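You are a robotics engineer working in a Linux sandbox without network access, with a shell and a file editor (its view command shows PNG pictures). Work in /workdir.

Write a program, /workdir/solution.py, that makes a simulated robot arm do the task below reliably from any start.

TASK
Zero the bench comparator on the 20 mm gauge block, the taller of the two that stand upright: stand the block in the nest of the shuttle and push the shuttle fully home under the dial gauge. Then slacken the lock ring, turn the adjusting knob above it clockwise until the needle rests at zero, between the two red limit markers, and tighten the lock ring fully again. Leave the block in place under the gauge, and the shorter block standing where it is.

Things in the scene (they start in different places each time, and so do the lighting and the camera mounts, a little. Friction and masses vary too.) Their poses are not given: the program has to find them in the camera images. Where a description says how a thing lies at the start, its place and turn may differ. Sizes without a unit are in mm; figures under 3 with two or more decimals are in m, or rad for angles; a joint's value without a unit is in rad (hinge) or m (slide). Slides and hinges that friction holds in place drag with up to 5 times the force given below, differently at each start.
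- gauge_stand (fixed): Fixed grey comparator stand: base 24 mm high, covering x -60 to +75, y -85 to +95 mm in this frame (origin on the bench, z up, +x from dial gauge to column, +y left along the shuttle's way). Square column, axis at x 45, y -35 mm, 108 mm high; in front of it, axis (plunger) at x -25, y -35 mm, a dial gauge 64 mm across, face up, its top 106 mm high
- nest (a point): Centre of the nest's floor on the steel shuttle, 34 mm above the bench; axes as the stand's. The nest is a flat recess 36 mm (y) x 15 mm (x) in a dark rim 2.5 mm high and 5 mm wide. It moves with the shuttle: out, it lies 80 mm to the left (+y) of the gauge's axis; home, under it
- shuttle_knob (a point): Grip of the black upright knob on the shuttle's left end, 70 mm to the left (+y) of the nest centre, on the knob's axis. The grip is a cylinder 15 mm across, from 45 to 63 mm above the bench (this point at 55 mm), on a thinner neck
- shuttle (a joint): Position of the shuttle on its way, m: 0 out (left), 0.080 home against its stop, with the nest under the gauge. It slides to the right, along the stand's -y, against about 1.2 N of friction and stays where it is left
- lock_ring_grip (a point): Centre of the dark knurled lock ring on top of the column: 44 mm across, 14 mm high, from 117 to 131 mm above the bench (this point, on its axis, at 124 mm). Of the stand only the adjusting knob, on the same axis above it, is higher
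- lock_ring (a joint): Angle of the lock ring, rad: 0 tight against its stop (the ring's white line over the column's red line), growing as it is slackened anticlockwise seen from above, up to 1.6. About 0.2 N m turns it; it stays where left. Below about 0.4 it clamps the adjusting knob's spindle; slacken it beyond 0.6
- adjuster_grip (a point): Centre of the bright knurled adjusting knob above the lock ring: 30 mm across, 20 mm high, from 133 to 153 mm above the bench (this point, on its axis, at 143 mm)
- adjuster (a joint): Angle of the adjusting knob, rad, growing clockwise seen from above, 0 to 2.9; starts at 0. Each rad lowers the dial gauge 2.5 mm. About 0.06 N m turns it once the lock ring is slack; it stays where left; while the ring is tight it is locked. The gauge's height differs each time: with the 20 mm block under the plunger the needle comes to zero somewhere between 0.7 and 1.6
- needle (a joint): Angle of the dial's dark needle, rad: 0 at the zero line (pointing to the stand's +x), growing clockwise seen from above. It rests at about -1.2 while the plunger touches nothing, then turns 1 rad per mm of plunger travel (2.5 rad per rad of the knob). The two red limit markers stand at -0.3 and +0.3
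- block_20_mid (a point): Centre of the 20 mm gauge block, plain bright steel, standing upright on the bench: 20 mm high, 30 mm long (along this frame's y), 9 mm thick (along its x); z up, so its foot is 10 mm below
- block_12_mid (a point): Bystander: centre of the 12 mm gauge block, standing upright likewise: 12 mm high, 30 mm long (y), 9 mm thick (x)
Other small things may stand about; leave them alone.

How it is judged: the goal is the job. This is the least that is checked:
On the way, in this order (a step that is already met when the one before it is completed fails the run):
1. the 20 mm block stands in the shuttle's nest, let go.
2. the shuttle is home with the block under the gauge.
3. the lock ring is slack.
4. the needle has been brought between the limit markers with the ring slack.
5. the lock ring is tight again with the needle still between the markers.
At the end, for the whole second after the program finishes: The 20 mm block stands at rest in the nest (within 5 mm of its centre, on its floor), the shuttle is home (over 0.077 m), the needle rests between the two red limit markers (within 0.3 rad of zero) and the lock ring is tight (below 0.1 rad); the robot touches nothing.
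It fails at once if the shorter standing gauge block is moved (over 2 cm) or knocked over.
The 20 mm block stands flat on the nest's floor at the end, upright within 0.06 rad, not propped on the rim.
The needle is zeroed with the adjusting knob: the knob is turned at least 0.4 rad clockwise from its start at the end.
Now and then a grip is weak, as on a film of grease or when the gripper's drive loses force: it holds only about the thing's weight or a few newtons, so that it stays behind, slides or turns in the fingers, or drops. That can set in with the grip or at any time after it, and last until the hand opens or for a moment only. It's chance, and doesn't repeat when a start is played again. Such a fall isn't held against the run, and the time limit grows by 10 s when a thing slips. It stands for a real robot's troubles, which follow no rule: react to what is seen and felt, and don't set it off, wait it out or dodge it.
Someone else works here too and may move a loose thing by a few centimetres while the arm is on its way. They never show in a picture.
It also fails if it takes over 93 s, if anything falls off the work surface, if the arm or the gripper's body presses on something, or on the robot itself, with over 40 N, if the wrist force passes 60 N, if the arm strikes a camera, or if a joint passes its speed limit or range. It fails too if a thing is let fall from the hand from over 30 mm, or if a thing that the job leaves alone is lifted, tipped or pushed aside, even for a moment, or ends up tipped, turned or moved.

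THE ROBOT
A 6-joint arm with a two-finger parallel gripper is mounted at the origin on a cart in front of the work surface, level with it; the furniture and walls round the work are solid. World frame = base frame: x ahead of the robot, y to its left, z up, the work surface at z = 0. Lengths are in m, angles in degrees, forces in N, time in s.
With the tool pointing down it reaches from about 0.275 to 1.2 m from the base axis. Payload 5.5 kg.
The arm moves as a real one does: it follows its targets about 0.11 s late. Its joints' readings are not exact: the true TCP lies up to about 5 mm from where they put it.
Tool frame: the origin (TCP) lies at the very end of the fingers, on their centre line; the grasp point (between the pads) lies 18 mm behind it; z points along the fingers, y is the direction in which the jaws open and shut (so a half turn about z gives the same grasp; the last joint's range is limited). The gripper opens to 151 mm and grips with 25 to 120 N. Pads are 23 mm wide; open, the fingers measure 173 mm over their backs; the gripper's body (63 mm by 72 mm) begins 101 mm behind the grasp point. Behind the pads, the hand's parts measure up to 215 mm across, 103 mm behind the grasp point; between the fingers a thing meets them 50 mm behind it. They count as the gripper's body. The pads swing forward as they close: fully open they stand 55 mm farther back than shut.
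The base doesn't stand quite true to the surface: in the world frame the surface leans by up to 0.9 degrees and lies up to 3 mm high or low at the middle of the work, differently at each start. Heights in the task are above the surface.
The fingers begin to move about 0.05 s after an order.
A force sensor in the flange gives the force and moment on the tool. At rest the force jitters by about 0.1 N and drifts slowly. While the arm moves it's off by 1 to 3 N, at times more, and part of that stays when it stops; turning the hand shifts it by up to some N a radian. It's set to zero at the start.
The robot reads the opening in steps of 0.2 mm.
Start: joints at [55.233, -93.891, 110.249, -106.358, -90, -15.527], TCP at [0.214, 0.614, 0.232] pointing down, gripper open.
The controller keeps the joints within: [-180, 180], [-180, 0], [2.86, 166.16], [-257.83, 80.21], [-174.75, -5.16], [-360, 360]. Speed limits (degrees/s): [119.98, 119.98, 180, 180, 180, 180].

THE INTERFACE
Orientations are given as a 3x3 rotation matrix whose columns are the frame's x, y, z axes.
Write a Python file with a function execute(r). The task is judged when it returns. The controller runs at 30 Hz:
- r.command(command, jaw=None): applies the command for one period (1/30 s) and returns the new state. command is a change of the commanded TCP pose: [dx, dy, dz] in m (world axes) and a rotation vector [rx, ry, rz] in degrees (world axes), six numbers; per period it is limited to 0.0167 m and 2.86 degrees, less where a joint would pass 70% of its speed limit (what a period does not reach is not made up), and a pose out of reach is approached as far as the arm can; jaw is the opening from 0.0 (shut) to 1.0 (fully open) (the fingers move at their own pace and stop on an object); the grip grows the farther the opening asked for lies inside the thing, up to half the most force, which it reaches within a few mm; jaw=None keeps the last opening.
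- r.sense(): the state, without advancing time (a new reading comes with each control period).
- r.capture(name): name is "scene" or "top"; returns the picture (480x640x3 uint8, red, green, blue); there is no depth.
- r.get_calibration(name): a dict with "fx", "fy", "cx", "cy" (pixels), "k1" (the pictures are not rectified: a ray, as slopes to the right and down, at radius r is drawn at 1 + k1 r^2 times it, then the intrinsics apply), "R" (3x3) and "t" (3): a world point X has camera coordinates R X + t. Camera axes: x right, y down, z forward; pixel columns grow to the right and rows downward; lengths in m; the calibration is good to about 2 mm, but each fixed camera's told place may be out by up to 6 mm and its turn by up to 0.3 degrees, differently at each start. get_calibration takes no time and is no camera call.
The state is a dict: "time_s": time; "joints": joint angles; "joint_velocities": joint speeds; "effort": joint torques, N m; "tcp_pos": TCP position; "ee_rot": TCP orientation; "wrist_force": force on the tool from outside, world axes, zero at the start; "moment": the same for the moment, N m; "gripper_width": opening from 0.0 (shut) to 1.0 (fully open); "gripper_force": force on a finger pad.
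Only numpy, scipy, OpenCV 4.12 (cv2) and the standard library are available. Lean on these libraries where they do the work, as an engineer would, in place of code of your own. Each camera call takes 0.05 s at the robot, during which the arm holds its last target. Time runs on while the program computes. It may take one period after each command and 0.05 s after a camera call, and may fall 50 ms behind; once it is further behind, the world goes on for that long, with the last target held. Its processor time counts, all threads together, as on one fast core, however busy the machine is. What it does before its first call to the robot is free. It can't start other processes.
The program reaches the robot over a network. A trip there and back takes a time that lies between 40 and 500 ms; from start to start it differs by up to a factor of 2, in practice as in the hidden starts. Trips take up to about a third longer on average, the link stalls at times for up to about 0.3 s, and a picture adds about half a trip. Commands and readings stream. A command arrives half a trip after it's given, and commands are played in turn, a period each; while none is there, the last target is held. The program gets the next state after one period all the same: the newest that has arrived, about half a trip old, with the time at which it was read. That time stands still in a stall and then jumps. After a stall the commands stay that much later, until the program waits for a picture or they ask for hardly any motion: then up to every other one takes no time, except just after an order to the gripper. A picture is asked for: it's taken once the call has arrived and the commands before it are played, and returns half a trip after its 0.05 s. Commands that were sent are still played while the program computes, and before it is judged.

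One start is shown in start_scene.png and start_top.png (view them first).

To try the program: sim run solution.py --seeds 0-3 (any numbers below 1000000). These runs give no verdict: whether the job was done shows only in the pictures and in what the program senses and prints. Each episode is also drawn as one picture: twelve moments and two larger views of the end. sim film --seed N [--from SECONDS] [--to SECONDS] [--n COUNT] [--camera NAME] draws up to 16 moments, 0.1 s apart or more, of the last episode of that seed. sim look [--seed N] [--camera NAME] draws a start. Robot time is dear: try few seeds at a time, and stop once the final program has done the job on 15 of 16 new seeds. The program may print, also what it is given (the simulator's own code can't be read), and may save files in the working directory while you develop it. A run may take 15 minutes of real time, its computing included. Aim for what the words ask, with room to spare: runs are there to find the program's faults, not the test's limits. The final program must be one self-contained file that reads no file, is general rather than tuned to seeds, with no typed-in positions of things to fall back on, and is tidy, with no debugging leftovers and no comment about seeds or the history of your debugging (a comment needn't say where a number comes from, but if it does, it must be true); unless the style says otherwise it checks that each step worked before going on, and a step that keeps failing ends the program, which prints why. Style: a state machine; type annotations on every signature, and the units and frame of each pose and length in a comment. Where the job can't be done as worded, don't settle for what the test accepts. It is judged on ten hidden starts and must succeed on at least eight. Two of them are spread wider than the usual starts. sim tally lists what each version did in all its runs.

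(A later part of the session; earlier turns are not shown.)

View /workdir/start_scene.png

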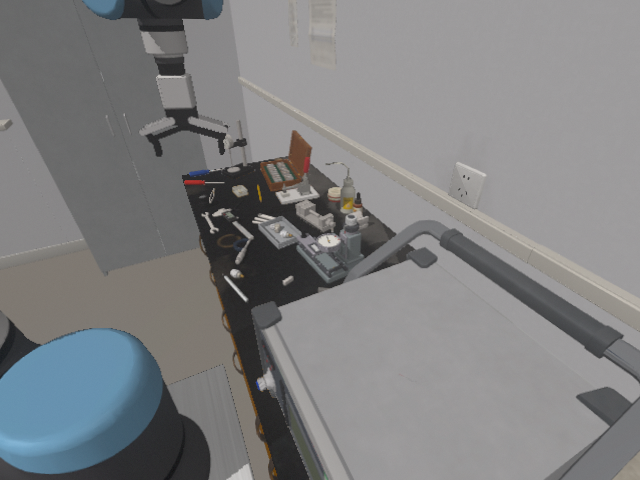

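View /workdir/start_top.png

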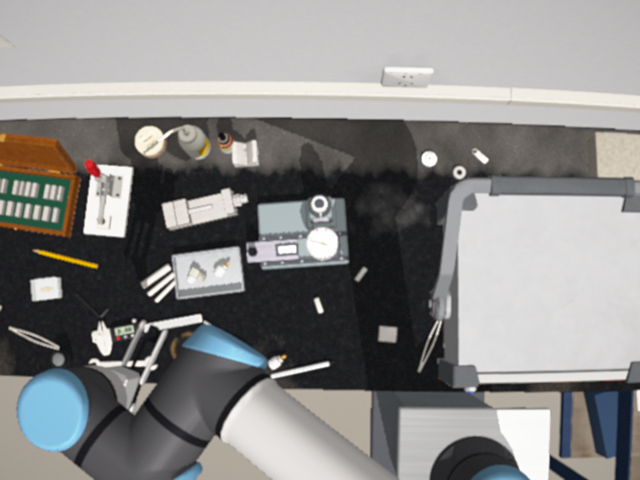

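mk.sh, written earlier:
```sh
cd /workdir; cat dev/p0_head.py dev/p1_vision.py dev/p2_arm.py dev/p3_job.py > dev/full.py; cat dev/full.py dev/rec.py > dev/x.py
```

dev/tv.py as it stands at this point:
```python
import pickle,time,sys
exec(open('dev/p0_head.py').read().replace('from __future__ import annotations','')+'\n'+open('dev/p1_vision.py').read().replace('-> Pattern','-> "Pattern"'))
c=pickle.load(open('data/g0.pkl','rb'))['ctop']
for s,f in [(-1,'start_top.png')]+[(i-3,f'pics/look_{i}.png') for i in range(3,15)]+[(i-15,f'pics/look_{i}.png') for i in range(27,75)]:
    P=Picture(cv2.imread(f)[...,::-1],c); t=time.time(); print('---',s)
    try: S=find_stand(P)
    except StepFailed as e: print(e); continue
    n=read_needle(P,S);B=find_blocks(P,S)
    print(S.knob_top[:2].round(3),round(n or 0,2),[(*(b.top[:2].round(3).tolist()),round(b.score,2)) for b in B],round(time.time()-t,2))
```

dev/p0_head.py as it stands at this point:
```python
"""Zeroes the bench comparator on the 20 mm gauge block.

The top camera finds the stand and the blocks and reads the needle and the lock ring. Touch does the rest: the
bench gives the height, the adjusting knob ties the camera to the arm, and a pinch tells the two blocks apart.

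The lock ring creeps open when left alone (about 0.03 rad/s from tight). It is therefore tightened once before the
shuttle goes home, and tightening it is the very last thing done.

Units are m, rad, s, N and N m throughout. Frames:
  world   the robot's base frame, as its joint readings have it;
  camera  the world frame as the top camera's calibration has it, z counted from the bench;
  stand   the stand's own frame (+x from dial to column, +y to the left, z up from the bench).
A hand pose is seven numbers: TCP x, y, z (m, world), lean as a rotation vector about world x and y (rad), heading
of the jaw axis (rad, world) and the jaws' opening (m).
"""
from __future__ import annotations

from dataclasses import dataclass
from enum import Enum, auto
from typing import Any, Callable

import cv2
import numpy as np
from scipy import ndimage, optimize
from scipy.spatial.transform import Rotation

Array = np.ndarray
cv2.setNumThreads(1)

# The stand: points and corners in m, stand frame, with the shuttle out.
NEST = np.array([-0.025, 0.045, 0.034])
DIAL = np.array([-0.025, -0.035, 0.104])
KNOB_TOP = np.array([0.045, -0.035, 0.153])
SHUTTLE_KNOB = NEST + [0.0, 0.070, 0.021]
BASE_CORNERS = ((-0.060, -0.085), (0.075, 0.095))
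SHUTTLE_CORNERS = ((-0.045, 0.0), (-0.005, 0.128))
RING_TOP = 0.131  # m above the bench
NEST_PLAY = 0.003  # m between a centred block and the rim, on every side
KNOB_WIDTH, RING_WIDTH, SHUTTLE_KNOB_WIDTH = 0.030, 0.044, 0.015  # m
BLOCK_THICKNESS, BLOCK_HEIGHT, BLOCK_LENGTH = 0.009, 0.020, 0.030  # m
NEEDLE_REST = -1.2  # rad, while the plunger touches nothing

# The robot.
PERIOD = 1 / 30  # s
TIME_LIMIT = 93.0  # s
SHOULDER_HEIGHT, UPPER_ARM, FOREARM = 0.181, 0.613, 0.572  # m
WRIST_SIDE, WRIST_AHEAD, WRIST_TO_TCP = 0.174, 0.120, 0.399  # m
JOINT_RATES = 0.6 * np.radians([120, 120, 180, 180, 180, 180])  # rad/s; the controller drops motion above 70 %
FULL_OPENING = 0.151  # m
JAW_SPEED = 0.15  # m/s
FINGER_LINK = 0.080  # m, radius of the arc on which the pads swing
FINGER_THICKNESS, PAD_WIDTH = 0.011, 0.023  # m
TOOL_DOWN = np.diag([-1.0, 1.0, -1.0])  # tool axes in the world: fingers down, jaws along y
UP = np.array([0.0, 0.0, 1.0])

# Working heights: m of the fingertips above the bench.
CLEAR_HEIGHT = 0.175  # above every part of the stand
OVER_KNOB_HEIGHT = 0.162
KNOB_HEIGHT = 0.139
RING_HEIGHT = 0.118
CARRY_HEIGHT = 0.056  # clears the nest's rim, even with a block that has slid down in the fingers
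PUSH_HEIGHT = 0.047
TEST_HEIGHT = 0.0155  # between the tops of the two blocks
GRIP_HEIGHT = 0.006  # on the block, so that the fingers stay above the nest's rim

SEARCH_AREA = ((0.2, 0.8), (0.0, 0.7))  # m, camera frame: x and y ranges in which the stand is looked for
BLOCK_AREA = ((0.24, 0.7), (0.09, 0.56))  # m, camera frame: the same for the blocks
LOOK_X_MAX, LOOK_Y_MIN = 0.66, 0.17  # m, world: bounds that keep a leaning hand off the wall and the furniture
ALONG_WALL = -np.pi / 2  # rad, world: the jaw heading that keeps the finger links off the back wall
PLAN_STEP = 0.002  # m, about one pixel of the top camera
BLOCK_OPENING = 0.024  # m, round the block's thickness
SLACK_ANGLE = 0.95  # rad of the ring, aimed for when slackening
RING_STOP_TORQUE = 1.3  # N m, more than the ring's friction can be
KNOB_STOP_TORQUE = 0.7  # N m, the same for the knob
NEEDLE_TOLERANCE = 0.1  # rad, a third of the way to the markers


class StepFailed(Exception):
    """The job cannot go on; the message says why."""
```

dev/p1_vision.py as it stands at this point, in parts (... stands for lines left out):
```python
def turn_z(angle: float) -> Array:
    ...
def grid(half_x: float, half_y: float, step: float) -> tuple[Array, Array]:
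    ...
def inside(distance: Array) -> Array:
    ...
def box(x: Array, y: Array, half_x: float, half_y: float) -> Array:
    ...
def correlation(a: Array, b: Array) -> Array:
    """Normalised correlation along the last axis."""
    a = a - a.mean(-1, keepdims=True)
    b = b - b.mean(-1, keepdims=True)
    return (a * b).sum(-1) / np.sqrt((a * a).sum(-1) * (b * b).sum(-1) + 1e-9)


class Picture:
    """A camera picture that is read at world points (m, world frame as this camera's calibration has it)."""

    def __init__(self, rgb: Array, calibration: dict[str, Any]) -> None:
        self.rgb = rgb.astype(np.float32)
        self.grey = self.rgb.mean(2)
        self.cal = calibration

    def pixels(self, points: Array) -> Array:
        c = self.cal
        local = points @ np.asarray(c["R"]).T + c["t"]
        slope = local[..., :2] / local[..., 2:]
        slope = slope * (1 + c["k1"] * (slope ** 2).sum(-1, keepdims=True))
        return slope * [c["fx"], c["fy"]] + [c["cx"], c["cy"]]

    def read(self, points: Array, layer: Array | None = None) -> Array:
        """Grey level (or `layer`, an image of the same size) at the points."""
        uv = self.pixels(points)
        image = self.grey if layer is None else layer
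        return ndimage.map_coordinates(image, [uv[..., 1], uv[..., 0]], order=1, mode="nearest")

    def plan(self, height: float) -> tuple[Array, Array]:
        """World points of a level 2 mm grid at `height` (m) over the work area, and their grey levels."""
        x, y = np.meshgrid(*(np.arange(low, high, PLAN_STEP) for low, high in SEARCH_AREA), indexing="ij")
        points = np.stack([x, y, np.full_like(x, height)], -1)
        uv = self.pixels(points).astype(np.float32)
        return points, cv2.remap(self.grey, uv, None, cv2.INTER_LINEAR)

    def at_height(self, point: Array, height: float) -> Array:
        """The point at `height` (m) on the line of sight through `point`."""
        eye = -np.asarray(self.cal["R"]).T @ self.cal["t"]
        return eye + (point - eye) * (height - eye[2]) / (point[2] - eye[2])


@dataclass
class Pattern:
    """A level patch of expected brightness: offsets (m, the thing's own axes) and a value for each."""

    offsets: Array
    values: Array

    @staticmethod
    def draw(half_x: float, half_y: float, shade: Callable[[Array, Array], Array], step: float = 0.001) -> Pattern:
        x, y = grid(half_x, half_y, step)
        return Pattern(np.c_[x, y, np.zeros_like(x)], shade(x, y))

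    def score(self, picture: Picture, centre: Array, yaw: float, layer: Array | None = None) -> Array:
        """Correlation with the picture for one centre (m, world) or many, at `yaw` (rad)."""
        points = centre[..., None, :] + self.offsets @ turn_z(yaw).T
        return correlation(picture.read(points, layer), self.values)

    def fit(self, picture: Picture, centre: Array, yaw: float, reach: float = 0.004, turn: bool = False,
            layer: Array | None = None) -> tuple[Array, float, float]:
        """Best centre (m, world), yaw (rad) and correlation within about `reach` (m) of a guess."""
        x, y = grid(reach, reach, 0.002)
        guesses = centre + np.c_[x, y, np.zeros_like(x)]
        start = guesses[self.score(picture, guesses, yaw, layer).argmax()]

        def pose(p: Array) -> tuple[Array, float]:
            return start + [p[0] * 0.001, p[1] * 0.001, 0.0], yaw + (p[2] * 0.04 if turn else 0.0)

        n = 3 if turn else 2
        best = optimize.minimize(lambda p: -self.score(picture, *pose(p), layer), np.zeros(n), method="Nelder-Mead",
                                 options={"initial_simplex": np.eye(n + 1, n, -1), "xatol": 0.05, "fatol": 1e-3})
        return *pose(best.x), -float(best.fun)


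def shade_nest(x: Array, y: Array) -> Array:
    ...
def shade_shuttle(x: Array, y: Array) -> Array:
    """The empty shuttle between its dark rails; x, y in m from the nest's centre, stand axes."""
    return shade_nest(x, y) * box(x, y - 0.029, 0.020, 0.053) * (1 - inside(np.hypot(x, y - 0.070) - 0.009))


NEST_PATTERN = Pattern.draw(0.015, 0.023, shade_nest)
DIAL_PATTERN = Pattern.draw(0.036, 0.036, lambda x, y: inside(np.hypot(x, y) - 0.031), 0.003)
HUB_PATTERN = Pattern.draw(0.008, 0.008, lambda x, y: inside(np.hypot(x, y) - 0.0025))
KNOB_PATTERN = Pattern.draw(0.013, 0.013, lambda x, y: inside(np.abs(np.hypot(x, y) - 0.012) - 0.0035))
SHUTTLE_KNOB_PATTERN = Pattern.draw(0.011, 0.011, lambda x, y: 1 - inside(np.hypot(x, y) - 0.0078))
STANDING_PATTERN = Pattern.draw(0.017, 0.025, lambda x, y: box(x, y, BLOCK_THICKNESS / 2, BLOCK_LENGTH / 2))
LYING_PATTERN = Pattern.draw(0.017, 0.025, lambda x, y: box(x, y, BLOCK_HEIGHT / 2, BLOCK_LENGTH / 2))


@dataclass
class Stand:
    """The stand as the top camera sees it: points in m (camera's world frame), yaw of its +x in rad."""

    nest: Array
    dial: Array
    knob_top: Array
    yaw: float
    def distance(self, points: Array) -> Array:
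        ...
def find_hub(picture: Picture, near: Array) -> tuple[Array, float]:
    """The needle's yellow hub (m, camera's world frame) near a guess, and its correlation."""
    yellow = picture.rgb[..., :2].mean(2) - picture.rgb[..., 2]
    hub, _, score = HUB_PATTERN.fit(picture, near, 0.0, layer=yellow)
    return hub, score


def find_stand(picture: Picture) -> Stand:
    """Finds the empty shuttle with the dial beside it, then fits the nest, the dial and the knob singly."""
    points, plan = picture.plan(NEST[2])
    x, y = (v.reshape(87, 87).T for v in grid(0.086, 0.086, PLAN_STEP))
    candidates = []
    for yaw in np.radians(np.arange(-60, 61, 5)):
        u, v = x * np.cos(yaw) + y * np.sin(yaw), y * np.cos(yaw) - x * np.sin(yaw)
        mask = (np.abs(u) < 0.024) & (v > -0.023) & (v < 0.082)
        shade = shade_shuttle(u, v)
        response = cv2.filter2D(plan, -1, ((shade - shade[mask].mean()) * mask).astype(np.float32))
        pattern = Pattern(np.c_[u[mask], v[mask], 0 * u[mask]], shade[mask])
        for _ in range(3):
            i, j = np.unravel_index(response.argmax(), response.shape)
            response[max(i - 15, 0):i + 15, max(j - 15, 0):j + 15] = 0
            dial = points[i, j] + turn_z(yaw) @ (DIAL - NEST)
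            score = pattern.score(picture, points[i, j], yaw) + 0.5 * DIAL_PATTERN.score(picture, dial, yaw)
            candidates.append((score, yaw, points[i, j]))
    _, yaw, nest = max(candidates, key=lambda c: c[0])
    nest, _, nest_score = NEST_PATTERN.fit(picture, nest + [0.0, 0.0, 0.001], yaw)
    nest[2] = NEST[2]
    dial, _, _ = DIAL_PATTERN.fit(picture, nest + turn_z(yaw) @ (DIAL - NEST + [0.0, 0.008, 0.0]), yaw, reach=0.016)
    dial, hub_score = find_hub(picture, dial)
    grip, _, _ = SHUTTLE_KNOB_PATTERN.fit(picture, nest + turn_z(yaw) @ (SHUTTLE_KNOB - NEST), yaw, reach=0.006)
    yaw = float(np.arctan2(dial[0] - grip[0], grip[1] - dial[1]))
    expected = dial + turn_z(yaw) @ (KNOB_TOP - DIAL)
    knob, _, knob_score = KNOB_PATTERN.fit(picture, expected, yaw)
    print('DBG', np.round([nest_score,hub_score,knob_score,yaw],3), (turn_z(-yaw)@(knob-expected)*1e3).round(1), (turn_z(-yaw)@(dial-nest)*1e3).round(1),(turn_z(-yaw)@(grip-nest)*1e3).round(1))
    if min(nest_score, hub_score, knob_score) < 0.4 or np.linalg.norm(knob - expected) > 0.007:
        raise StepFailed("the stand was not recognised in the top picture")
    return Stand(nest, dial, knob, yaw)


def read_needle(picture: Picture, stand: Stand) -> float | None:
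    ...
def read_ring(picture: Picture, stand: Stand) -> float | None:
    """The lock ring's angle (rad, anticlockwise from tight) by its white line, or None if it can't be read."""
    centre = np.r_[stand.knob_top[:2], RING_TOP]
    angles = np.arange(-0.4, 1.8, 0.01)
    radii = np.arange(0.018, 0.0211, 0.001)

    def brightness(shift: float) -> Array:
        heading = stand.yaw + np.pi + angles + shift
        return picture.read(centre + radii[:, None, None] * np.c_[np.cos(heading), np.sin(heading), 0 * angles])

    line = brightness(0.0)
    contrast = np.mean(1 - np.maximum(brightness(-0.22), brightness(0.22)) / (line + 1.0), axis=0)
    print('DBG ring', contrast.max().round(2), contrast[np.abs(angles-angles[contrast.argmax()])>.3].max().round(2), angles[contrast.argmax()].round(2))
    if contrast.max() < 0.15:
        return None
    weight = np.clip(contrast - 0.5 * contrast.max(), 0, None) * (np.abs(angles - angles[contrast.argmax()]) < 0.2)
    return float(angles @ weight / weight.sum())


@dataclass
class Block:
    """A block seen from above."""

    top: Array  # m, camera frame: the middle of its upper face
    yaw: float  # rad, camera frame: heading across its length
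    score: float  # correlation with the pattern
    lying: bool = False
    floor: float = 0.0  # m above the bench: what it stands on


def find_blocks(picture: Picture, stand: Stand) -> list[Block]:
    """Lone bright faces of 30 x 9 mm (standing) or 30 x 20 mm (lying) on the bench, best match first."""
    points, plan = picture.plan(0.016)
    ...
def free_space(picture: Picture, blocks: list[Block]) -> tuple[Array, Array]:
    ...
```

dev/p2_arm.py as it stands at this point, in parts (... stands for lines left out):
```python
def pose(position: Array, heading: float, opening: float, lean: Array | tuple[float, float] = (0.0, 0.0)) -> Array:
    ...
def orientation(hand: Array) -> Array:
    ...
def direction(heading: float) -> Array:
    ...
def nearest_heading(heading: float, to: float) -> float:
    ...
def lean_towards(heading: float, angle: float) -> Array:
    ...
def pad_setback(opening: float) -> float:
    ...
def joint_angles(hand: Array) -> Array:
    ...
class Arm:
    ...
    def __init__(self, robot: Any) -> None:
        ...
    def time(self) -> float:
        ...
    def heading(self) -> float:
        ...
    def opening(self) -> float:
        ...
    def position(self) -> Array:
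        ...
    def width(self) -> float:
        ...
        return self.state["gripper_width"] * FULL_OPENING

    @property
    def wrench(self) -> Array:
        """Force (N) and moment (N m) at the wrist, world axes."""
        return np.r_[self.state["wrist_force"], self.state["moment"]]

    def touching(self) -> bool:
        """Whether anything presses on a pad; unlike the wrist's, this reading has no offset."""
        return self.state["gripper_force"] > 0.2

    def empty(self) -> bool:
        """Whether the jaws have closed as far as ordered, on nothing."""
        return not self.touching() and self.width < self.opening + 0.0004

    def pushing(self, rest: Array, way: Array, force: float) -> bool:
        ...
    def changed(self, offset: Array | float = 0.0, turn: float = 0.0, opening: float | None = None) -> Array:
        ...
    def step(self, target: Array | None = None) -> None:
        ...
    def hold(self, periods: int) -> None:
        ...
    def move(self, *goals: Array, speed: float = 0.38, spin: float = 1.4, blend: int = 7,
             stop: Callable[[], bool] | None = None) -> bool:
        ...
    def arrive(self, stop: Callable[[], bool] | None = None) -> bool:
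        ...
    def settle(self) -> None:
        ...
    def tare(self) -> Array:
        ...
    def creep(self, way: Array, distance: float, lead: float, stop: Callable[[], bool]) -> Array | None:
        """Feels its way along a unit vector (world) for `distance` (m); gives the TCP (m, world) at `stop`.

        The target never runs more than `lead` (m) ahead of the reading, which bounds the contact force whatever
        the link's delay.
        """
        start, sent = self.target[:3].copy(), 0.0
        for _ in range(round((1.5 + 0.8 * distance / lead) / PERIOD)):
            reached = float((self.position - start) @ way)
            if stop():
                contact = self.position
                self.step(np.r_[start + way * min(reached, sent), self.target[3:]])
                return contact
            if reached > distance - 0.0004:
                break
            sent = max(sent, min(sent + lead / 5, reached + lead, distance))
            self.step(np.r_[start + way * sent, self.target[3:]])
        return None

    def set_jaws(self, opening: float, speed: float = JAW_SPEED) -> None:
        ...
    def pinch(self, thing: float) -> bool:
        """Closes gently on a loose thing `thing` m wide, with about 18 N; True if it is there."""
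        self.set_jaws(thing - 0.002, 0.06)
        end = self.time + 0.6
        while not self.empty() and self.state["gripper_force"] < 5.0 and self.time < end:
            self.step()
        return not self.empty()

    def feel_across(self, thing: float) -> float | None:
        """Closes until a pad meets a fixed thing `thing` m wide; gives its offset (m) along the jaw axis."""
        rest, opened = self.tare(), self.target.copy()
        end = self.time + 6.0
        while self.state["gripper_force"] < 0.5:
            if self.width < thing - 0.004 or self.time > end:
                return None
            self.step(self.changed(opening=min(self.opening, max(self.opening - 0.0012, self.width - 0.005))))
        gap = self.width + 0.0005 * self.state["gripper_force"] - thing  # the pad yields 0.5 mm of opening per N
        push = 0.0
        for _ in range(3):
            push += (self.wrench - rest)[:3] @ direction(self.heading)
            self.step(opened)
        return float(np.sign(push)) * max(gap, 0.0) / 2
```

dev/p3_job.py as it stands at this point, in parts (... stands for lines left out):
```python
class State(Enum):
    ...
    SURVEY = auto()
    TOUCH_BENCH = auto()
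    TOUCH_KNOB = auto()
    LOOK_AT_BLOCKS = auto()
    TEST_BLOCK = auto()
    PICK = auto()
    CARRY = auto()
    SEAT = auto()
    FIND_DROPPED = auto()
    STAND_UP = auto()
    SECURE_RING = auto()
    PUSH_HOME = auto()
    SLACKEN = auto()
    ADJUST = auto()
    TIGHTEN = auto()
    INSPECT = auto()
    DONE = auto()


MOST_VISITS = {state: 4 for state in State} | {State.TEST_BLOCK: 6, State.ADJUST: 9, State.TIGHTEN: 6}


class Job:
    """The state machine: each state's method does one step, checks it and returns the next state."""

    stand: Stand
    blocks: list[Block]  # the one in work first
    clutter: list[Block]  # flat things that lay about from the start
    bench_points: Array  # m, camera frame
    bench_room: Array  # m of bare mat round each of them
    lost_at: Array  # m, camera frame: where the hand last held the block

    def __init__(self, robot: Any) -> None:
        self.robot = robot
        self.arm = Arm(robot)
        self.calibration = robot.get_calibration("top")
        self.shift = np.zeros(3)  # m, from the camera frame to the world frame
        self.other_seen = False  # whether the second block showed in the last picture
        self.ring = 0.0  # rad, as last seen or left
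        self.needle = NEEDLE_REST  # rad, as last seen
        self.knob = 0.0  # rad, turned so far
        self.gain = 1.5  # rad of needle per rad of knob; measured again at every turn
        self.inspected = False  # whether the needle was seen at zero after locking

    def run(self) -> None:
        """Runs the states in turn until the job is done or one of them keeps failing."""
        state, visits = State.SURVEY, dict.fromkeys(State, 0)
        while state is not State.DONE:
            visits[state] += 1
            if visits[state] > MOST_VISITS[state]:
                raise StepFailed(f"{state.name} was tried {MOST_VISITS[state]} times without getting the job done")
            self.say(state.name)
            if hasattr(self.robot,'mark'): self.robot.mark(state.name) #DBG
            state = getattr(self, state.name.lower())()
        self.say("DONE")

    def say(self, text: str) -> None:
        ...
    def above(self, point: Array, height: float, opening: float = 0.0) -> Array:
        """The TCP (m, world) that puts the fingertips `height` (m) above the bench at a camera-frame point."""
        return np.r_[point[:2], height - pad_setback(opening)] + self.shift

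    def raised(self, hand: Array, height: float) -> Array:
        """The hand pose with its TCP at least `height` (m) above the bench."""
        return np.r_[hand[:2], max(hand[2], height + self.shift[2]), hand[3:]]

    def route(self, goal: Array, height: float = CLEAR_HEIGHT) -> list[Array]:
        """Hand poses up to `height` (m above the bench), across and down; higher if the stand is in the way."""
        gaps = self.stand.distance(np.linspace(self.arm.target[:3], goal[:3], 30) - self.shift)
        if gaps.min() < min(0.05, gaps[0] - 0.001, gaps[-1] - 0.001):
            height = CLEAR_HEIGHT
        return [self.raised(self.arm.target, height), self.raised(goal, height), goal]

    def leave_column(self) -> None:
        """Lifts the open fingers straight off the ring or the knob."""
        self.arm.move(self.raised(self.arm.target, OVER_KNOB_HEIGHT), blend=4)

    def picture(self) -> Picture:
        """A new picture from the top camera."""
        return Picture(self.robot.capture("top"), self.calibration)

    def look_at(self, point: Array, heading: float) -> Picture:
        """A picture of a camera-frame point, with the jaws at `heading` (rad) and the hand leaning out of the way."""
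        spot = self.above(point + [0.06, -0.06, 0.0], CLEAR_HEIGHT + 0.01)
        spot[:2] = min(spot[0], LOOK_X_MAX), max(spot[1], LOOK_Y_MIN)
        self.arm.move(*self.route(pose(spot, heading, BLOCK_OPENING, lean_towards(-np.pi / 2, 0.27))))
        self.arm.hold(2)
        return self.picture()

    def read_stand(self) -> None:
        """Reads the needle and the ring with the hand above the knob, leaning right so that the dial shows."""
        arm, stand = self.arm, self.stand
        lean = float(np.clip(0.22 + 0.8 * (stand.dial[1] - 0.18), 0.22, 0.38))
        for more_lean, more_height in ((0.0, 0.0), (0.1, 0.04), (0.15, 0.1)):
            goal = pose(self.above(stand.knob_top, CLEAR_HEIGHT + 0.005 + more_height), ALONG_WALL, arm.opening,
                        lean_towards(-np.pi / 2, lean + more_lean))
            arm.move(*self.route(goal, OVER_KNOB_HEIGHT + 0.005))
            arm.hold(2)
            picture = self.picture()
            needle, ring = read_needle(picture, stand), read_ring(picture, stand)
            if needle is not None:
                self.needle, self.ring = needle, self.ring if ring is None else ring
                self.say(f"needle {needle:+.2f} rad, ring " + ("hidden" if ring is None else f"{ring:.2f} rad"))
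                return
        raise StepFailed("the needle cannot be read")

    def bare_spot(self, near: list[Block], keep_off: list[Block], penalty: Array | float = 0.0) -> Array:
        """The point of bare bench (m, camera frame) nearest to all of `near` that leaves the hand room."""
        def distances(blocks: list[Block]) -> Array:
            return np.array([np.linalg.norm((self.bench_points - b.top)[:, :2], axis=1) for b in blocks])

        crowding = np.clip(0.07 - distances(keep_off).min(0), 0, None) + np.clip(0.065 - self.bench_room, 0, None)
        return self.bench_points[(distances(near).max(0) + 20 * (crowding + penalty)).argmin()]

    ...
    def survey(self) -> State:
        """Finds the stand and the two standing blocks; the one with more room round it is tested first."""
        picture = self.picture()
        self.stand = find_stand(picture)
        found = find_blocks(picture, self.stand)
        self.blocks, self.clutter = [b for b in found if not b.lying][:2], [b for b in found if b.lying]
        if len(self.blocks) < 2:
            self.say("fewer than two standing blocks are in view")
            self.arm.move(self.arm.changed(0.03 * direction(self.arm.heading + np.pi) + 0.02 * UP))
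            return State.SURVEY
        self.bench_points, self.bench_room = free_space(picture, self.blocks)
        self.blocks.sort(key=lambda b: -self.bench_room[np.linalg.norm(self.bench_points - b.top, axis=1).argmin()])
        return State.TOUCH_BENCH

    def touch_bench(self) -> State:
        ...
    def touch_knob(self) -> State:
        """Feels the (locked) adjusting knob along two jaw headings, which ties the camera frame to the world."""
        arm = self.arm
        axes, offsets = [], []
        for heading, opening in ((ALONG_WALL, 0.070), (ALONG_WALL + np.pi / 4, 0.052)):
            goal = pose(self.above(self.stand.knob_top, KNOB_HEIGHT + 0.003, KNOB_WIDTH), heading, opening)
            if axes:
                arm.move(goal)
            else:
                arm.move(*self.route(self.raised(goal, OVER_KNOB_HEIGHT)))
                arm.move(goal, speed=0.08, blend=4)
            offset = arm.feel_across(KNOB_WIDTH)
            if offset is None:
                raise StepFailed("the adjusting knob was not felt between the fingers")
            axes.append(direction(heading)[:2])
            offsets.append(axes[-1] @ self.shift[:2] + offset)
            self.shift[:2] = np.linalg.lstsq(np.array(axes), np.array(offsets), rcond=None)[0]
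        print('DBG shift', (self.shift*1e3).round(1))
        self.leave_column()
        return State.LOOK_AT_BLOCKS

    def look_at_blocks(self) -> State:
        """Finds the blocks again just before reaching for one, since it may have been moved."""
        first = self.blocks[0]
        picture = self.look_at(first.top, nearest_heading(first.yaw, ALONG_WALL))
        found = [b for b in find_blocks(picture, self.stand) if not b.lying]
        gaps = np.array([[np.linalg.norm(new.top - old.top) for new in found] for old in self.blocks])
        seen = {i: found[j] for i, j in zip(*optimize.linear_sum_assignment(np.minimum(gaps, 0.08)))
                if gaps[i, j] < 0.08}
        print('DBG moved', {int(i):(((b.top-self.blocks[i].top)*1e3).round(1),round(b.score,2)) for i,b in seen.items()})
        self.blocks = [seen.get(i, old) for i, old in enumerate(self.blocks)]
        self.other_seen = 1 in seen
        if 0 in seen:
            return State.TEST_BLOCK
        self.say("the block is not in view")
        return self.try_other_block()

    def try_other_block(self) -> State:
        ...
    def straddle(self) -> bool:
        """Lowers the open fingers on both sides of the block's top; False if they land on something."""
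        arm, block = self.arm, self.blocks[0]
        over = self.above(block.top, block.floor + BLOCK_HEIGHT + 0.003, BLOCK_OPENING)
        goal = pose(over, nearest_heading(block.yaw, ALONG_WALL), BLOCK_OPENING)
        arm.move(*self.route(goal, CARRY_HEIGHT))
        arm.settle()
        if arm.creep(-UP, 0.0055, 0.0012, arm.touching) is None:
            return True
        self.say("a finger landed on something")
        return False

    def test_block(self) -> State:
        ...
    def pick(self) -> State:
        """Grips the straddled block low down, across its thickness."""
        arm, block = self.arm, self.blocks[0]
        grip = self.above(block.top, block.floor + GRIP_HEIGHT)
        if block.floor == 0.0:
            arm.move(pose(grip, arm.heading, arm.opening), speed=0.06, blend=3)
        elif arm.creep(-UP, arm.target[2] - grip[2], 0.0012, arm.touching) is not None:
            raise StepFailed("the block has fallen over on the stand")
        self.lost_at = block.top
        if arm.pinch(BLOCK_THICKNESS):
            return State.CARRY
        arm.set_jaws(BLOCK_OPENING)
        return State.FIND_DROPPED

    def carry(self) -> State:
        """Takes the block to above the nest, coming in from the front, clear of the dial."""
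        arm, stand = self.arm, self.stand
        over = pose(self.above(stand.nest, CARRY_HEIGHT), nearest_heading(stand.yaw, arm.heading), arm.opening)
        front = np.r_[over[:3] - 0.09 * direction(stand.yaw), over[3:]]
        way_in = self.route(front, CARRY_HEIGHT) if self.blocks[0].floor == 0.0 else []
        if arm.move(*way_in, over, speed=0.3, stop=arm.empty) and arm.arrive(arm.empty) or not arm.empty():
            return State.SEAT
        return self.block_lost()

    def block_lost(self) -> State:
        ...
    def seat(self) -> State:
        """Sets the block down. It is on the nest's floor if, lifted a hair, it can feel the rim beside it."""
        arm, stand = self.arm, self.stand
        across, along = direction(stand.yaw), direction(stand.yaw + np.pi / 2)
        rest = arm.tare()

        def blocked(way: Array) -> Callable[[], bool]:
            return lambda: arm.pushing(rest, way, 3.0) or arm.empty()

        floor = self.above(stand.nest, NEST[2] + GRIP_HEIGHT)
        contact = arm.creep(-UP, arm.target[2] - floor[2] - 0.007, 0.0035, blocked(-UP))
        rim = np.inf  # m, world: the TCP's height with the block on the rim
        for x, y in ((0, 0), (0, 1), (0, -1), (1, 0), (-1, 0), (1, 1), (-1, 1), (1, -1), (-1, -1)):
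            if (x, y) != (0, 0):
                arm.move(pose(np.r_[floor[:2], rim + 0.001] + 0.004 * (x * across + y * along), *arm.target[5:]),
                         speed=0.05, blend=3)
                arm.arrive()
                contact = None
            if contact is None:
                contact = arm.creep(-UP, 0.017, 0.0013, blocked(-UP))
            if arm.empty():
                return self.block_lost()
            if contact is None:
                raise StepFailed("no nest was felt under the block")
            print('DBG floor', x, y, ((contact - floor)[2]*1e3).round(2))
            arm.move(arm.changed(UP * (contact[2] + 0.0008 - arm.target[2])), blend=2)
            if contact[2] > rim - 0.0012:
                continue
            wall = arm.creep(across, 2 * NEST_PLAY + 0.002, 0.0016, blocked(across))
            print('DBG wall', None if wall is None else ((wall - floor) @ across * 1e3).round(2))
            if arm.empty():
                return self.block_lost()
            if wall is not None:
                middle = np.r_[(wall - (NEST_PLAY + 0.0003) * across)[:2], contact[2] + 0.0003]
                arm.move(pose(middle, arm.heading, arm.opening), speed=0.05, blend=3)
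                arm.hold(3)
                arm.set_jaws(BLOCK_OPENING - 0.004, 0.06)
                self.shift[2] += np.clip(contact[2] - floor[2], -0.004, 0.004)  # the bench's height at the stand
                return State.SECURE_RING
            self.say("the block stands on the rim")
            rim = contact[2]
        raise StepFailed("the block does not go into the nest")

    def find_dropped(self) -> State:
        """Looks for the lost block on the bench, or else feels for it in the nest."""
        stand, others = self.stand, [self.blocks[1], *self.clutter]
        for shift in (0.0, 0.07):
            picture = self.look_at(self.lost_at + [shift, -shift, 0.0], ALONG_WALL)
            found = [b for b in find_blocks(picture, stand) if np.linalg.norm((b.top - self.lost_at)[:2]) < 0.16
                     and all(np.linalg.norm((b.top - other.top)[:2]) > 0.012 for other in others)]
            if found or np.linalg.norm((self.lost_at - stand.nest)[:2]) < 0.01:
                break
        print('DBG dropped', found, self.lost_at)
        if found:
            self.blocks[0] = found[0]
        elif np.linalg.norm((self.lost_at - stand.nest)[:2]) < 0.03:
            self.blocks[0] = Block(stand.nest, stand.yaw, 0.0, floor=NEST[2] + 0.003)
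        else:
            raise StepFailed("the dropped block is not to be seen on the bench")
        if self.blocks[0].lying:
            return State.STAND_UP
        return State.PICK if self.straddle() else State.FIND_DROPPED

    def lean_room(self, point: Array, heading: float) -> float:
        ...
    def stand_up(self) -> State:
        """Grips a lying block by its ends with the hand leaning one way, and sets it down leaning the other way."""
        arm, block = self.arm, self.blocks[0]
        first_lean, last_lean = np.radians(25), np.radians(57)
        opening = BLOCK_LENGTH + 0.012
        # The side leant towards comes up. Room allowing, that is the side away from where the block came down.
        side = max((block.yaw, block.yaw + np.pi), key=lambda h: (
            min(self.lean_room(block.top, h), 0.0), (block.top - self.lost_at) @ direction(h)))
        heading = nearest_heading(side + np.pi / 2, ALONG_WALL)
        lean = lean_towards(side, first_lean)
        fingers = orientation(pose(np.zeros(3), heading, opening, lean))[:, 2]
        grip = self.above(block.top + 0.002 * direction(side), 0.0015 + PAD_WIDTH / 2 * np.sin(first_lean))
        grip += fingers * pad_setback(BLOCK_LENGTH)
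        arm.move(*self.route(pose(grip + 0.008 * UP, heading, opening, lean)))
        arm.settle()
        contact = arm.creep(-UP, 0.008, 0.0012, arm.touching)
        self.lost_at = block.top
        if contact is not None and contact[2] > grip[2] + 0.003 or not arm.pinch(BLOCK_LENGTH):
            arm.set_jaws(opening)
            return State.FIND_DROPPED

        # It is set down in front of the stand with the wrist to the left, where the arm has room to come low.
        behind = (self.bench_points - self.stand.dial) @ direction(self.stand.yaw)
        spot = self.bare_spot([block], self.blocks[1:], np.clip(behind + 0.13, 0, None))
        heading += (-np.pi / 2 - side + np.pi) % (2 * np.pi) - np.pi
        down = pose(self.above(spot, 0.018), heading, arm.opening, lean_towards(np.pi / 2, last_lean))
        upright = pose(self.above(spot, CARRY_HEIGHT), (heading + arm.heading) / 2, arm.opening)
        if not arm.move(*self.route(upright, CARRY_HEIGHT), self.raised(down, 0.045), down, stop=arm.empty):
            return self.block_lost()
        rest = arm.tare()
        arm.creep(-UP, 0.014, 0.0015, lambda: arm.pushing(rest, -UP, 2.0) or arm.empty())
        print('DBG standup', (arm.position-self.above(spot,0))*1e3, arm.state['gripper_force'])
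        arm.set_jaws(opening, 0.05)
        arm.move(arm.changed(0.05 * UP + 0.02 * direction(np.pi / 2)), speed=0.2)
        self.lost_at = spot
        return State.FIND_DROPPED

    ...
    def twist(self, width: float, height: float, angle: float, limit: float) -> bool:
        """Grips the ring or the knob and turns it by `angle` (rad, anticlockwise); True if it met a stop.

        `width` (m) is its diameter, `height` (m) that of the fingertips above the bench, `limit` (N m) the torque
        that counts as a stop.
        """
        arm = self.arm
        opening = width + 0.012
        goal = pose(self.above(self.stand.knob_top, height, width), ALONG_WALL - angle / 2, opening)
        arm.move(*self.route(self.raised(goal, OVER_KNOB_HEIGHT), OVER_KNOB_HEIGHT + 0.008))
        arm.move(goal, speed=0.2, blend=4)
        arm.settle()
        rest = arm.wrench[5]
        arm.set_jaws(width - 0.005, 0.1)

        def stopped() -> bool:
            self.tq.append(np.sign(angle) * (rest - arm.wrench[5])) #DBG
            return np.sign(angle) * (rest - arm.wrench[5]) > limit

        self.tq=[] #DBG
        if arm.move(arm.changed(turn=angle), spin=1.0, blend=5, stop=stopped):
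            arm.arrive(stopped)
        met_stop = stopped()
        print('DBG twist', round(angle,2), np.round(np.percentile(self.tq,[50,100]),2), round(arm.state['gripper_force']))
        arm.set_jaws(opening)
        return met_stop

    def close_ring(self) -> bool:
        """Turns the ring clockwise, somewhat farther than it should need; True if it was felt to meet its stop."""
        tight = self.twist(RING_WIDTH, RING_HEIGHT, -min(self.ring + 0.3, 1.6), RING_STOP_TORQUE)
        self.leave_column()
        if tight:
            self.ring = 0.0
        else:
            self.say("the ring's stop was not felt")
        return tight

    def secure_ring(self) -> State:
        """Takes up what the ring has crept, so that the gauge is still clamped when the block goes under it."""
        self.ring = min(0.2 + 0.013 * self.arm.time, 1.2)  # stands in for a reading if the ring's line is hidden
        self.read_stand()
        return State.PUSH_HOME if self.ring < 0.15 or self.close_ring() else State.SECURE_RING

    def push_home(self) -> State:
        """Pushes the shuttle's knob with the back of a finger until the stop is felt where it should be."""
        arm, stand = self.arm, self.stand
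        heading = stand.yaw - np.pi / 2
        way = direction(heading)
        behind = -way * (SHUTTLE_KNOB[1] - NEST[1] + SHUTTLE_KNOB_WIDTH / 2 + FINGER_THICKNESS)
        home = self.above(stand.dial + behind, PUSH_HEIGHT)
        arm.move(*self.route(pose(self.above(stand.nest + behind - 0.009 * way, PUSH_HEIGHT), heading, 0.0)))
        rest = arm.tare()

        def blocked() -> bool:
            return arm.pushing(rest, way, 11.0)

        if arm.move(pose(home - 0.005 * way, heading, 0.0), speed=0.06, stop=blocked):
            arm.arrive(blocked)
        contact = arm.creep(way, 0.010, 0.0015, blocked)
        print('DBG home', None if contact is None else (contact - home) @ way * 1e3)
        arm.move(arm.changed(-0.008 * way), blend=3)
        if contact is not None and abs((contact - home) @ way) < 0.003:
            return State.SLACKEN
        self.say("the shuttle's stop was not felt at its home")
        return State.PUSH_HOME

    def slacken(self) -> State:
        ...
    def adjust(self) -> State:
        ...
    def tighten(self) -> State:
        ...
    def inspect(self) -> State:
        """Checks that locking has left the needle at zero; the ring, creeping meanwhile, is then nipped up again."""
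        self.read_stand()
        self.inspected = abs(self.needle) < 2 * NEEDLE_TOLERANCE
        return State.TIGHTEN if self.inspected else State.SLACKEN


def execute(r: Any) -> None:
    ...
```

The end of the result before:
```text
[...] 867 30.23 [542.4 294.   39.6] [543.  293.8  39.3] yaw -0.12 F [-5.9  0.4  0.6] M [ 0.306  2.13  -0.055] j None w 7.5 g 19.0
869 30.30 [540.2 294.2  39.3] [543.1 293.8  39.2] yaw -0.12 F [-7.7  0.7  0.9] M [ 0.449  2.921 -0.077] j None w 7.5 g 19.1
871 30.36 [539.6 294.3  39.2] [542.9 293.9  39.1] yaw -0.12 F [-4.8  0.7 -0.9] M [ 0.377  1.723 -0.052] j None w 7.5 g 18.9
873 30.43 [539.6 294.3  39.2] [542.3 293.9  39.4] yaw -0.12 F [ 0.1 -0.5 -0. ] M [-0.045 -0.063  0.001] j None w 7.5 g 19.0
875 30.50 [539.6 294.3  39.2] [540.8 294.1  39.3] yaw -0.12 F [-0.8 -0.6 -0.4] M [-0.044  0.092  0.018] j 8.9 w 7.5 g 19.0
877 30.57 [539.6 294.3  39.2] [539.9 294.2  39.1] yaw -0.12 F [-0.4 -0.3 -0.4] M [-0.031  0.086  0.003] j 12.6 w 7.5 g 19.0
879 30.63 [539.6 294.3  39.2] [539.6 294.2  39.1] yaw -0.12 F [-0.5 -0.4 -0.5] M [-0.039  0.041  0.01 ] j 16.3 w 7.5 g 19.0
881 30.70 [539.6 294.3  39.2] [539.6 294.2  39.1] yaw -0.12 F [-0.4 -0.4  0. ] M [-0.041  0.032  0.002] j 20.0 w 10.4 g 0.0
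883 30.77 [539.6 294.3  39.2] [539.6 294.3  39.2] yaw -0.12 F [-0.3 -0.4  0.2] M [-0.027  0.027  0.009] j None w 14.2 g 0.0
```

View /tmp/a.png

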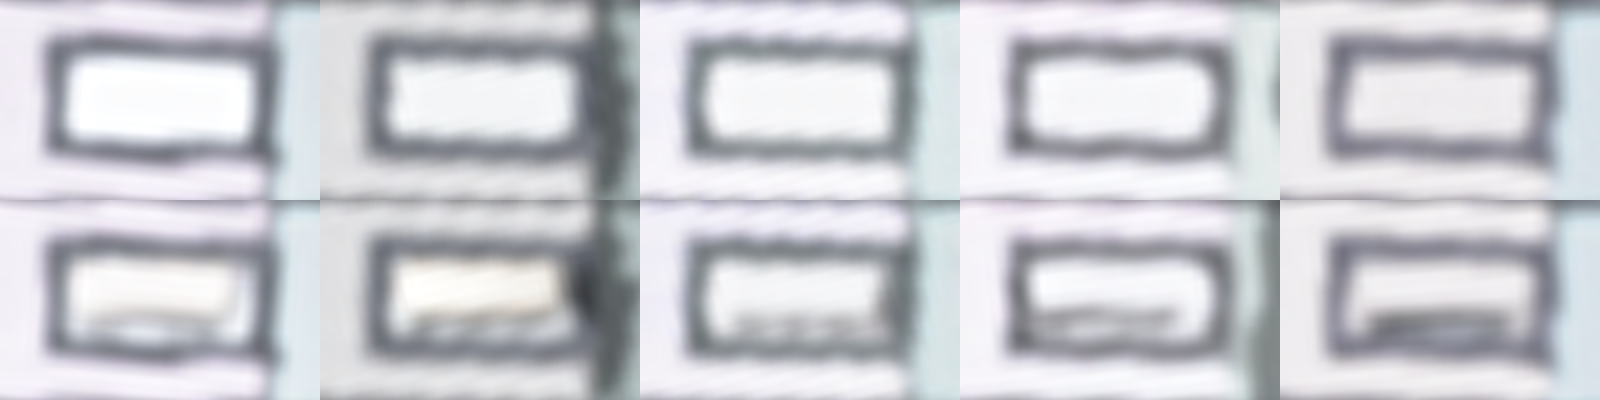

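```bash
cd /workdir; python3 - <<'E'
def sub(f,*pairs):
    s=open(f).read()
    for a,b in pairs:
        assert s.count(a)==1,(f,a,s.count(a))
        s=s.replace(a,b)
    open(f,'w').write(s)
sub('dev/p0_head.py',
("RING_STOP_TORQUE = 1.3 ","RING_STOP_TORQUE = 1.7 "),("KNOB_STOP_TORQUE = 0.7 ","KNOB_STOP_TORQUE = 0.8 "),
("It is therefore tightened once before the\nshuttle goes home, and tightening it is the very last thing done.","It is therefore nipped up whenever the\nhand comes by before the shuttle is home, and tightening it is the very last thing done."),
("NEEDLE_TOLERANCE =","FIRM_GRIP = 5.0  # N on a pad; less is a weak grip\nNEEDLE_TOLERANCE ="))
sub('dev/p1_vision.py',
("def find_stand(picture: Picture) -> Stand:","def find_stand(picture: Picture) -> Stand | None:"),
('''        raise StepFailed("the stand was not recognised in the top picture")''','''        return None'''),
('''    def pixels(self, points: Array) -> Array:
''','''    def pixels(self, points: Array) -> Array:
        """Column and row at which the points are drawn."""
'''),
('''step: float = 0.001) -> Pattern:
''','''step: float = 0.001) -> Pattern:
        """Samples `shade` every `step` (m) over a centred rectangle of these half sizes (m)."""
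'''),
('''"""A camera picture that is read at world points (m, world frame as this camera's calibration has it)."""''','''"""A picture from the top camera that is read at points in space (m, camera frame)."""'''),
('"""World points of a level 2 mm grid at `height` (m) over the work area, and their grey levels."""','"""The points of a level grid at `height` (m) over the search area, and their grey levels."""'),
("for one centre (m, world) or many","for one centre (m, camera frame) or many"),("Best centre (m, world)","Best centre (m, camera frame)"),
("points in m (camera's world frame), yaw","points in m (camera frame), yaw"),("(m, camera's world frame) near","(m, camera frame) near"),
("def pose(p: Array)","def placed(p: Array)"),("*pose(p), layer","*placed(p), layer"),("return *pose(best.x)","return *placed(best.x)"),
("    x, y = (v.reshape(87, 87).T for v in grid(0.086, 0.086, PLAN_STEP))\n","    x, y = np.mgrid[-43:44, -43:44] * PLAN_STEP  # m from the nest, world axes\n"),
)
sub('dev/p2_arm.py',
('''with about 18 N; True if it is there."""
        self.set_jaws(thing - 0.002, 0.06)''','''with about 20 N; True if it is there."""
        self.set_jaws(thing - 0.0024, 0.06)'''),
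('self.state["gripper_force"] < 5.0','self.pad_force < FIRM_GRIP'),
('while self.state["gripper_force"] < 0.5:','while not self.touching():'),
('0.0005 * self.state["gripper_force"]','0.0005 * self.pad_force'),
('''    def touching(self) -> bool:
        """Whether anything presses on a pad; unlike the wrist's, this reading has no offset."""
        return self.state["gripper_force"] > 0.2''','''    @property
    def pad_force(self) -> float:
        """Force on a pad (N); unlike the wrist's, this reading has no offset."""
        return self.state["gripper_force"]

    def touching(self) -> bool:
        """Whether anything presses on a pad."""
        return self.pad_force > 0.2'''))
s=open('dev/p3_job.py').read()
def between(a,b): return s[s.index(a):s.index(b)]
sub('dev/p3_job.py',
("{State.TEST_BLOCK: 6, State.ADJUST: 9, State.TIGHTEN: 6}","{\n    State.TEST_BLOCK: 6, State.FIND_DROPPED: 6, State.SECURE_RING: 6, State.ADJUST: 9, State.TIGHTEN: 6}"),
(between("    def run(self)","            self.say(state.name)"),'''    def run(self) -> None:
        """Runs the states in turn until the job is done or one of them keeps failing."""
        state = State.SURVEY
        while state is not State.DONE:
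            self.visits[state] += 1
            if self.visits[state] > MOST_VISITS[state]:
                raise StepFailed(f"{state.name} was tried {MOST_VISITS[state]} times without getting the job done")
'''),
("        self.shift = np.zeros(3) ","        self.visits = dict.fromkeys(State, 0)\n        self.shift = np.zeros(3) "),
("        self.ring = 0.0  # rad, as last seen or left\n","        self.seated = False  # whether the block stands in the nest\n        self.ring = 0.0  # rad, as last seen or left\n        self.ring_closed_at = 0.0  # s\n"),
(between("    def route(self","    def leave_column"),'''    def route(self, goal: Array, low: bool = False) -> list[Array]:
        """Hand poses up, across and down to `goal`; `low` allows carrying height if nothing tall is in the way."""
        stand = self.stand
        line = np.linspace(self.arm.target[:2], goal[:2], 30) - self.shift[:2]
        shuttle_knob = stand.nest + turn_z(stand.yaw) @ (SHUTTLE_KNOB - NEST)
        clear = all(np.linalg.norm(line - point[:2], axis=1).min() > gap
                    for point, gap in ((stand.dial, 0.085), (stand.knob_top, 0.085), (shuttle_knob, 0.04)))
        height = CARRY_HEIGHT if low and clear else CLEAR_HEIGHT
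        return [self.raised(self.arm.target, height), self.raised(goal, height), goal]

'''),
(between("    def look_at(self","    def read_stand"),'''    def blocks_near(self, point: Array, heading: float) -> list[Block]:
        """The blocks in view with the hand leaning out of the way of a camera-frame point, jaws at `heading` (rad)."""
        arm = self.arm
        spot = self.above(point + [0.06, -0.06, 0.0], CLEAR_HEIGHT + 0.01)
        spot[:2] = min(spot[0], LOOK_X_MAX), max(spot[1], LOOK_Y_MIN)
        arm.move(*self.route(pose(spot, heading, BLOCK_OPENING, lean_towards(-np.pi / 2, 0.27))))
        arm.hold(2)
        picture = self.picture()
        # A finger link can pass for a block, so whatever is in line with the hand is left out.
        hand = spot - self.shift - np.arange(0.04, 0.3, 0.02)[:, None] * arm.rotation[:, 2]
        return [b for b in find_blocks(picture, self.stand)
                if min(np.linalg.norm(picture.at_height(b.top, p[2]) - p) for p in hand) > 0.05]

'''),
("self.route(goal, OVER_KNOB_HEIGHT + 0.005)","self.route(goal)"),
("self.route(self.raised(goal, OVER_KNOB_HEIGHT), OVER_KNOB_HEIGHT + 0.008)","self.route(self.raised(goal, OVER_KNOB_HEIGHT))"),
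("self.route(goal, CARRY_HEIGHT)","self.route(goal, low=True)"),("self.route(front, CARRY_HEIGHT)","self.route(front, low=True)"),("self.route(upright, CARRY_HEIGHT)","self.route(upright, low=True)"),
(between("        self.stand = find_stand(picture)","        self.bench_points, self.bench_room = free"),'''        stand = find_stand(picture)
        found = [] if stand is None else find_blocks(picture, stand)
        least_score = 0.89 if self.visits[State.SURVEY] < 3 else 0.8
        self.blocks = [b for b in found if not b.lying and b.score > least_score][:2]
        if stand is None or len(self.blocks) < 2:
            self.say("the stand is not recognised" if stand is None else "fewer than two standing blocks are in view")
            self.arm.move(self.arm.changed(np.cross(UP, self.arm.position) * 0.08))  # swings the arm further aside
            self.arm.settle()
            return State.SURVEY
        self.stand, self.clutter = stand, [b for b in found if b not in self.blocks]
'''),
("    clutter: list[Block]  # flat things that lay about from the start","    clutter: list[Block]  # look-alikes that were there from the start"),
("""        self.leave_column()
        return State.LOOK_AT_BLOCKS""","""        self.leave_column()
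        return State.SECURE_RING"""),
("""        picture = self.look_at(first.top, nearest_heading(first.yaw, ALONG_WALL))
        found = [b for b in find_blocks(picture, self.stand) if not b.lying]
""","""        found = [b for b in self.blocks_near(first.top, nearest_heading(first.yaw, ALONG_WALL))
                 if not b.lying and b.apart_from(self.clutter)]
"""),
(between("        stand, others = self.stand, [self","        print('DBG dropped'"),'''        stand, others = self.stand, [self.blocks[1], *self.clutter]
        from_nest = np.linalg.norm((self.lost_at - stand.nest)[:2])
        for aside in (0.0, 0.07):
            found = [b for b in self.blocks_near(self.lost_at + [aside, -aside, 0.0], ALONG_WALL)
                     if np.linalg.norm((b.top - self.lost_at)[:2]) < 0.2 and b.apart_from(others)]
            if found or from_nest < 0.01:
                break
'''),
("        elif np.linalg.norm((self.lost_at - stand.nest)[:2]) < 0.03:","        elif from_nest < 0.03:"),
("""        if arm.pinch(BLOCK_THICKNESS):
            return State.CARRY
        arm.set_jaws(BLOCK_OPENING)
        return State.FIND_DROPPED
""","""        present = arm.pinch(BLOCK_THICKNESS)
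        if arm.pad_force >= FIRM_GRIP:
            return State.CARRY
        self.say("the grip is weak" if present else "there is nothing between the fingers")
        arm.set_jaws(BLOCK_OPENING)
        return State.PICK if present else State.FIND_DROPPED
"""),
("""        if arm.move(*way_in, over, speed=0.3, stop=arm.empty) and arm.arrive(arm.empty) or not arm.empty():
            return State.SEAT
        return self.block_lost()""","""        if not arm.move(*way_in, over, speed=0.3, stop=arm.empty):
            return self.block_lost()
        arm.arrive(arm.empty)
        return self.block_lost() if arm.empty() else State.SEAT"""),
("floor[2] - 0.007, 0.0035","floor[2] - 0.007, 0.003"),
("                return State.SECURE_RING\n            self.say","                self.seated = True\n                return State.SECURE_RING\n            self.say"),
("            self.ring = 0.0\n","            self.ring, self.ring_closed_at = 0.0, self.arm.time\n"),
(between("        self.ring = min(0.2 + 0.013","    def push_home"),'''        self.ring = min(0.15 + 0.014 * (self.arm.time - self.ring_closed_at), 1.2)  # in case its line is hidden
        self.read_stand()
        if self.ring > 0.15 and not self.close_ring():
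            return State.SECURE_RING
        return State.PUSH_HOME if self.seated else State.LOOK_AT_BLOCKS

'''),
("""        self.inspected = abs(self.needle) < 2 * NEEDLE_TOLERANCE
        return State.TIGHTEN if self.inspected else State.SLACKEN""","""        if abs(self.needle) > 2 * NEEDLE_TOLERANCE:
            self.inspected = False
            return State.SLACKEN
        self.inspected = self.ring < 0.2
        return State.TIGHTEN"""),
)
sub('dev/p1_vision.py',("@dataclass\nclass Block:","@dataclass(eq=False)\nclass Block:"),
("what it stands on\n",'''what it stands on

    def apart_from(self, others: list[Block]) -> bool:
        """Whether this is none of the `others`, going by place."""
        return all(np.linalg.norm((self.top - other.top)[:2]) > 0.012 for other in others)
'''))
E
sh dev/mk.sh; sim run dev/x.py --seeds 29,130,49,60 2>&1 | grep -v "DBG needle\|DBG ring\|DBG Stand\|DBG \[\|DBG gain" | cut -c1-200
```

```text
seed 29: stopped at 21.67 s: the arm or the gripper's body pressed on something with over 40 N (gripper body on signal_analyser_c21) (21.67 s, 0.73 s of it while the program computed)
  peaks (forces smoothed over 0.04 s; joint_speed as a share of its limit): {'wrist_N': 45.03, 'joint_speed': 0.59}
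  printed:
      0.0 s  SURVEY
      0.0 s  TOUCH_BENCH
      4.7 s  TOUCH_KNOB
    DBG shift [ 6.4 -4.8  3.2]
     11.1 s  SECURE_RING
     12.0 s  needle -1.22 rad, ring 0.28 rad
    DBG twist -0.58 [0.28 1.77] 59
     14.9 s  LOOK_AT_BLOCKS
    DBG moved {0: (array([0., 0., 0.]), 0.95)}
     15.7 s  TEST_BLOCK
     19.1 s  LOOK_AT_BLOCKS
    DBG moved {0: (array([-0.2,  0.3,  0. ]), 0.92), 1: (array([-0., -0.,  0.]), 0.95)}
     20.9 s  TEST_BLOCK
    saved 13
seed 130: ran (59.45 s, 0.52 s of it while the program computed)
  peaks (forces smoothed over 0.04 s; joint_speed as a share of its limit): {'wrist_N': 32.07, 'joint_speed': 0.51}; upsets: ['block_20 was moved 34 mm at 1.4 s']
  printed:
      0.0 s  SURVEY
      0.0 s  TOUCH_BENCH
      4.8 s  TOUCH_KNOB
    DBG shift [ 1.8 -8.3  3.1]
     10.9 s  SECURE_RING
     12.5 s  needle -1.22 rad, ring 1.31 rad
    DBG twist -1.6 [0.33 2.14] 60
     15.6 s  LOOK_AT_BLOCKS
    DBG moved {0: (array([27.6, 19. ,  0. ]), 0.94), 1: (array([-0.2,  0.3,  0. ]), 0.95)}
     16.4 s  TEST_BLOCK
     19.9 s  PICK
     20.6 s  CARRY
     22.7 s  SEAT
    DBG floor 0 0 0.06
    DBG wall 3.96
     27.3 s  SECURE_RING
     29.7 s  needle -1.22 rad, ring 0.26 rad
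    DBG twist -0.56 [0.32 1.81] 60
     32.5 s  PUSH_HOME
    DBG home 0.10123721101366595
     37.9 s  SLACKEN
    DBG twist 0.75 [0.22 0.28] 60
     42.6 s  needle -1.22 rad, ring hidden
     42.6 s  ADJUST
    DBG twist -0.8 [0.11 0.14] 52
     47.1 s  needle -1.02 rad, ring 1.03 rad
     47.1 s  ADJUST
    DBG twist -0.68 [0.14 0.16] 52
     50.8 s  needle -0.08 rad, ring hidden
     50.8 s  TIGHTEN
    DBG twist -1.33 [0.32 2.39] 60
     54.6 s  INSPECT
     55.5 s  needle -0.08 rad, ring 0.02 rad
     55.5 s  TIGHTEN
    DBG twist -0.32 [0.3 1.7] 60
     58.0 s  DONE
    saved 15
seed 49: stopped at 22.97 s: the force at the wrist passed 60 N (22.97 s, 0.56 s of it while the program computed)
  peaks (forces smoothed over 0.04 s; joint_speed as a share of its limit): {'wrist_N': 70.73, 'joint_speed': 0.59}; upsets: ['block_20 was moved 26 mm at 1.7 s']
  printed:
      0.0 s  SURVEY
      0.0 s  TOUCH_BENCH
      5.5 s  TOUCH_KNOB
    DBG shift [ 2.2 -1.8  1.5]
     12.2 s  SECURE_RING
     13.1 s  needle -1.21 rad, ring 0.26 rad
    DBG twist -0.56 [0.3  1.88] 60
     16.1 s  LOOK_AT_BLOCKS
    DBG moved {0: (array([-1.7, -0.2,  0. ]), 0.95), 1: (array([ 6.7, 24.6,  0. ]), 0.95)}
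     16.9 s  TEST_BLOCK
     20.6 s  TEST_BLOCK
    saved 14
seed 60: ran (62.37 s, 0.48 s of it while the program computed)
  peaks (forces smoothed over 0.04 s; joint_speed as a share of its limit): {'wrist_N': 36.7, 'joint_speed': 0.59}
  printed:
      0.0 s  SURVEY
      0.0 s  TOUCH_BENCH
      6.0 s  TOUCH_KNOB
    DBG shift [-2.4 -1.5  0.5]
     13.1 s  SECURE_RING
     14.0 s  needle -1.23 rad, ring 0.28 rad
    DBG twist -0.58 [0.32 2.35] 60
     17.0 s  LOOK_AT_BLOCKS
    DBG moved {0: (array([ 0., -0.,  0.]), 0.94), 1: (array([0., 0., 0.]), 0.96)}
     17.8 s  TEST_BLOCK
     21.9 s  PICK
     22.6 s  CARRY
     24.6 s  SEAT
    DBG floor 0 0 0.69
    DBG wall 0.76
     28.3 s  SECURE_RING
     29.8 s  needle -1.23 rad, ring 0.25 rad
    DBG twist -0.55 [0.29 2.42] 60
     32.7 s  PUSH_HOME
    DBG home -0.3033413207891556
     37.9 s  SLACKEN
    DBG twist 0.75 [0.19 0.24] 60
     42.2 s  needle -1.23 rad, ring 0.94 rad
     42.2 s  ADJUST
    DBG twist -0.8 [0.07 0.12] 53
     46.1 s  needle -1.23 rad, ring 0.99 rad
     46.1 s  ADJUST
    DBG twist -0.58 [0.09 0.12] 53
     49.7 s  needle -0.77 rad, ring 1.04 rad
     49.7 s  ADJUST
    DBG twist -0.51 [0.11 0.15] 53
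     53.3 s  needle -0.04 rad, ring 1.10 rad
     53.3 s  TIGHTEN
    DBG twist -1.4 [0.31 2.45] 60
     57.3 s  INSPECT
     58.2 s  needle -0.04 rad, ring 0.00 rad
     58.2 s  TIGHTEN
    DBG twist -0.3 [0.31 2.77] 60
     60.9 s  DONE
    saved 16
seed 29 drawn, picture: /workdir/pics/film_17_29.png
seed 49 drawn, picture: /workdir/pics/film_17_49.png
seed 60 drawn, picture: /workdir/pics/film_17_60.png
seed 130 drawn, picture: /workdir/pics/film_17_130.png
4 run
```

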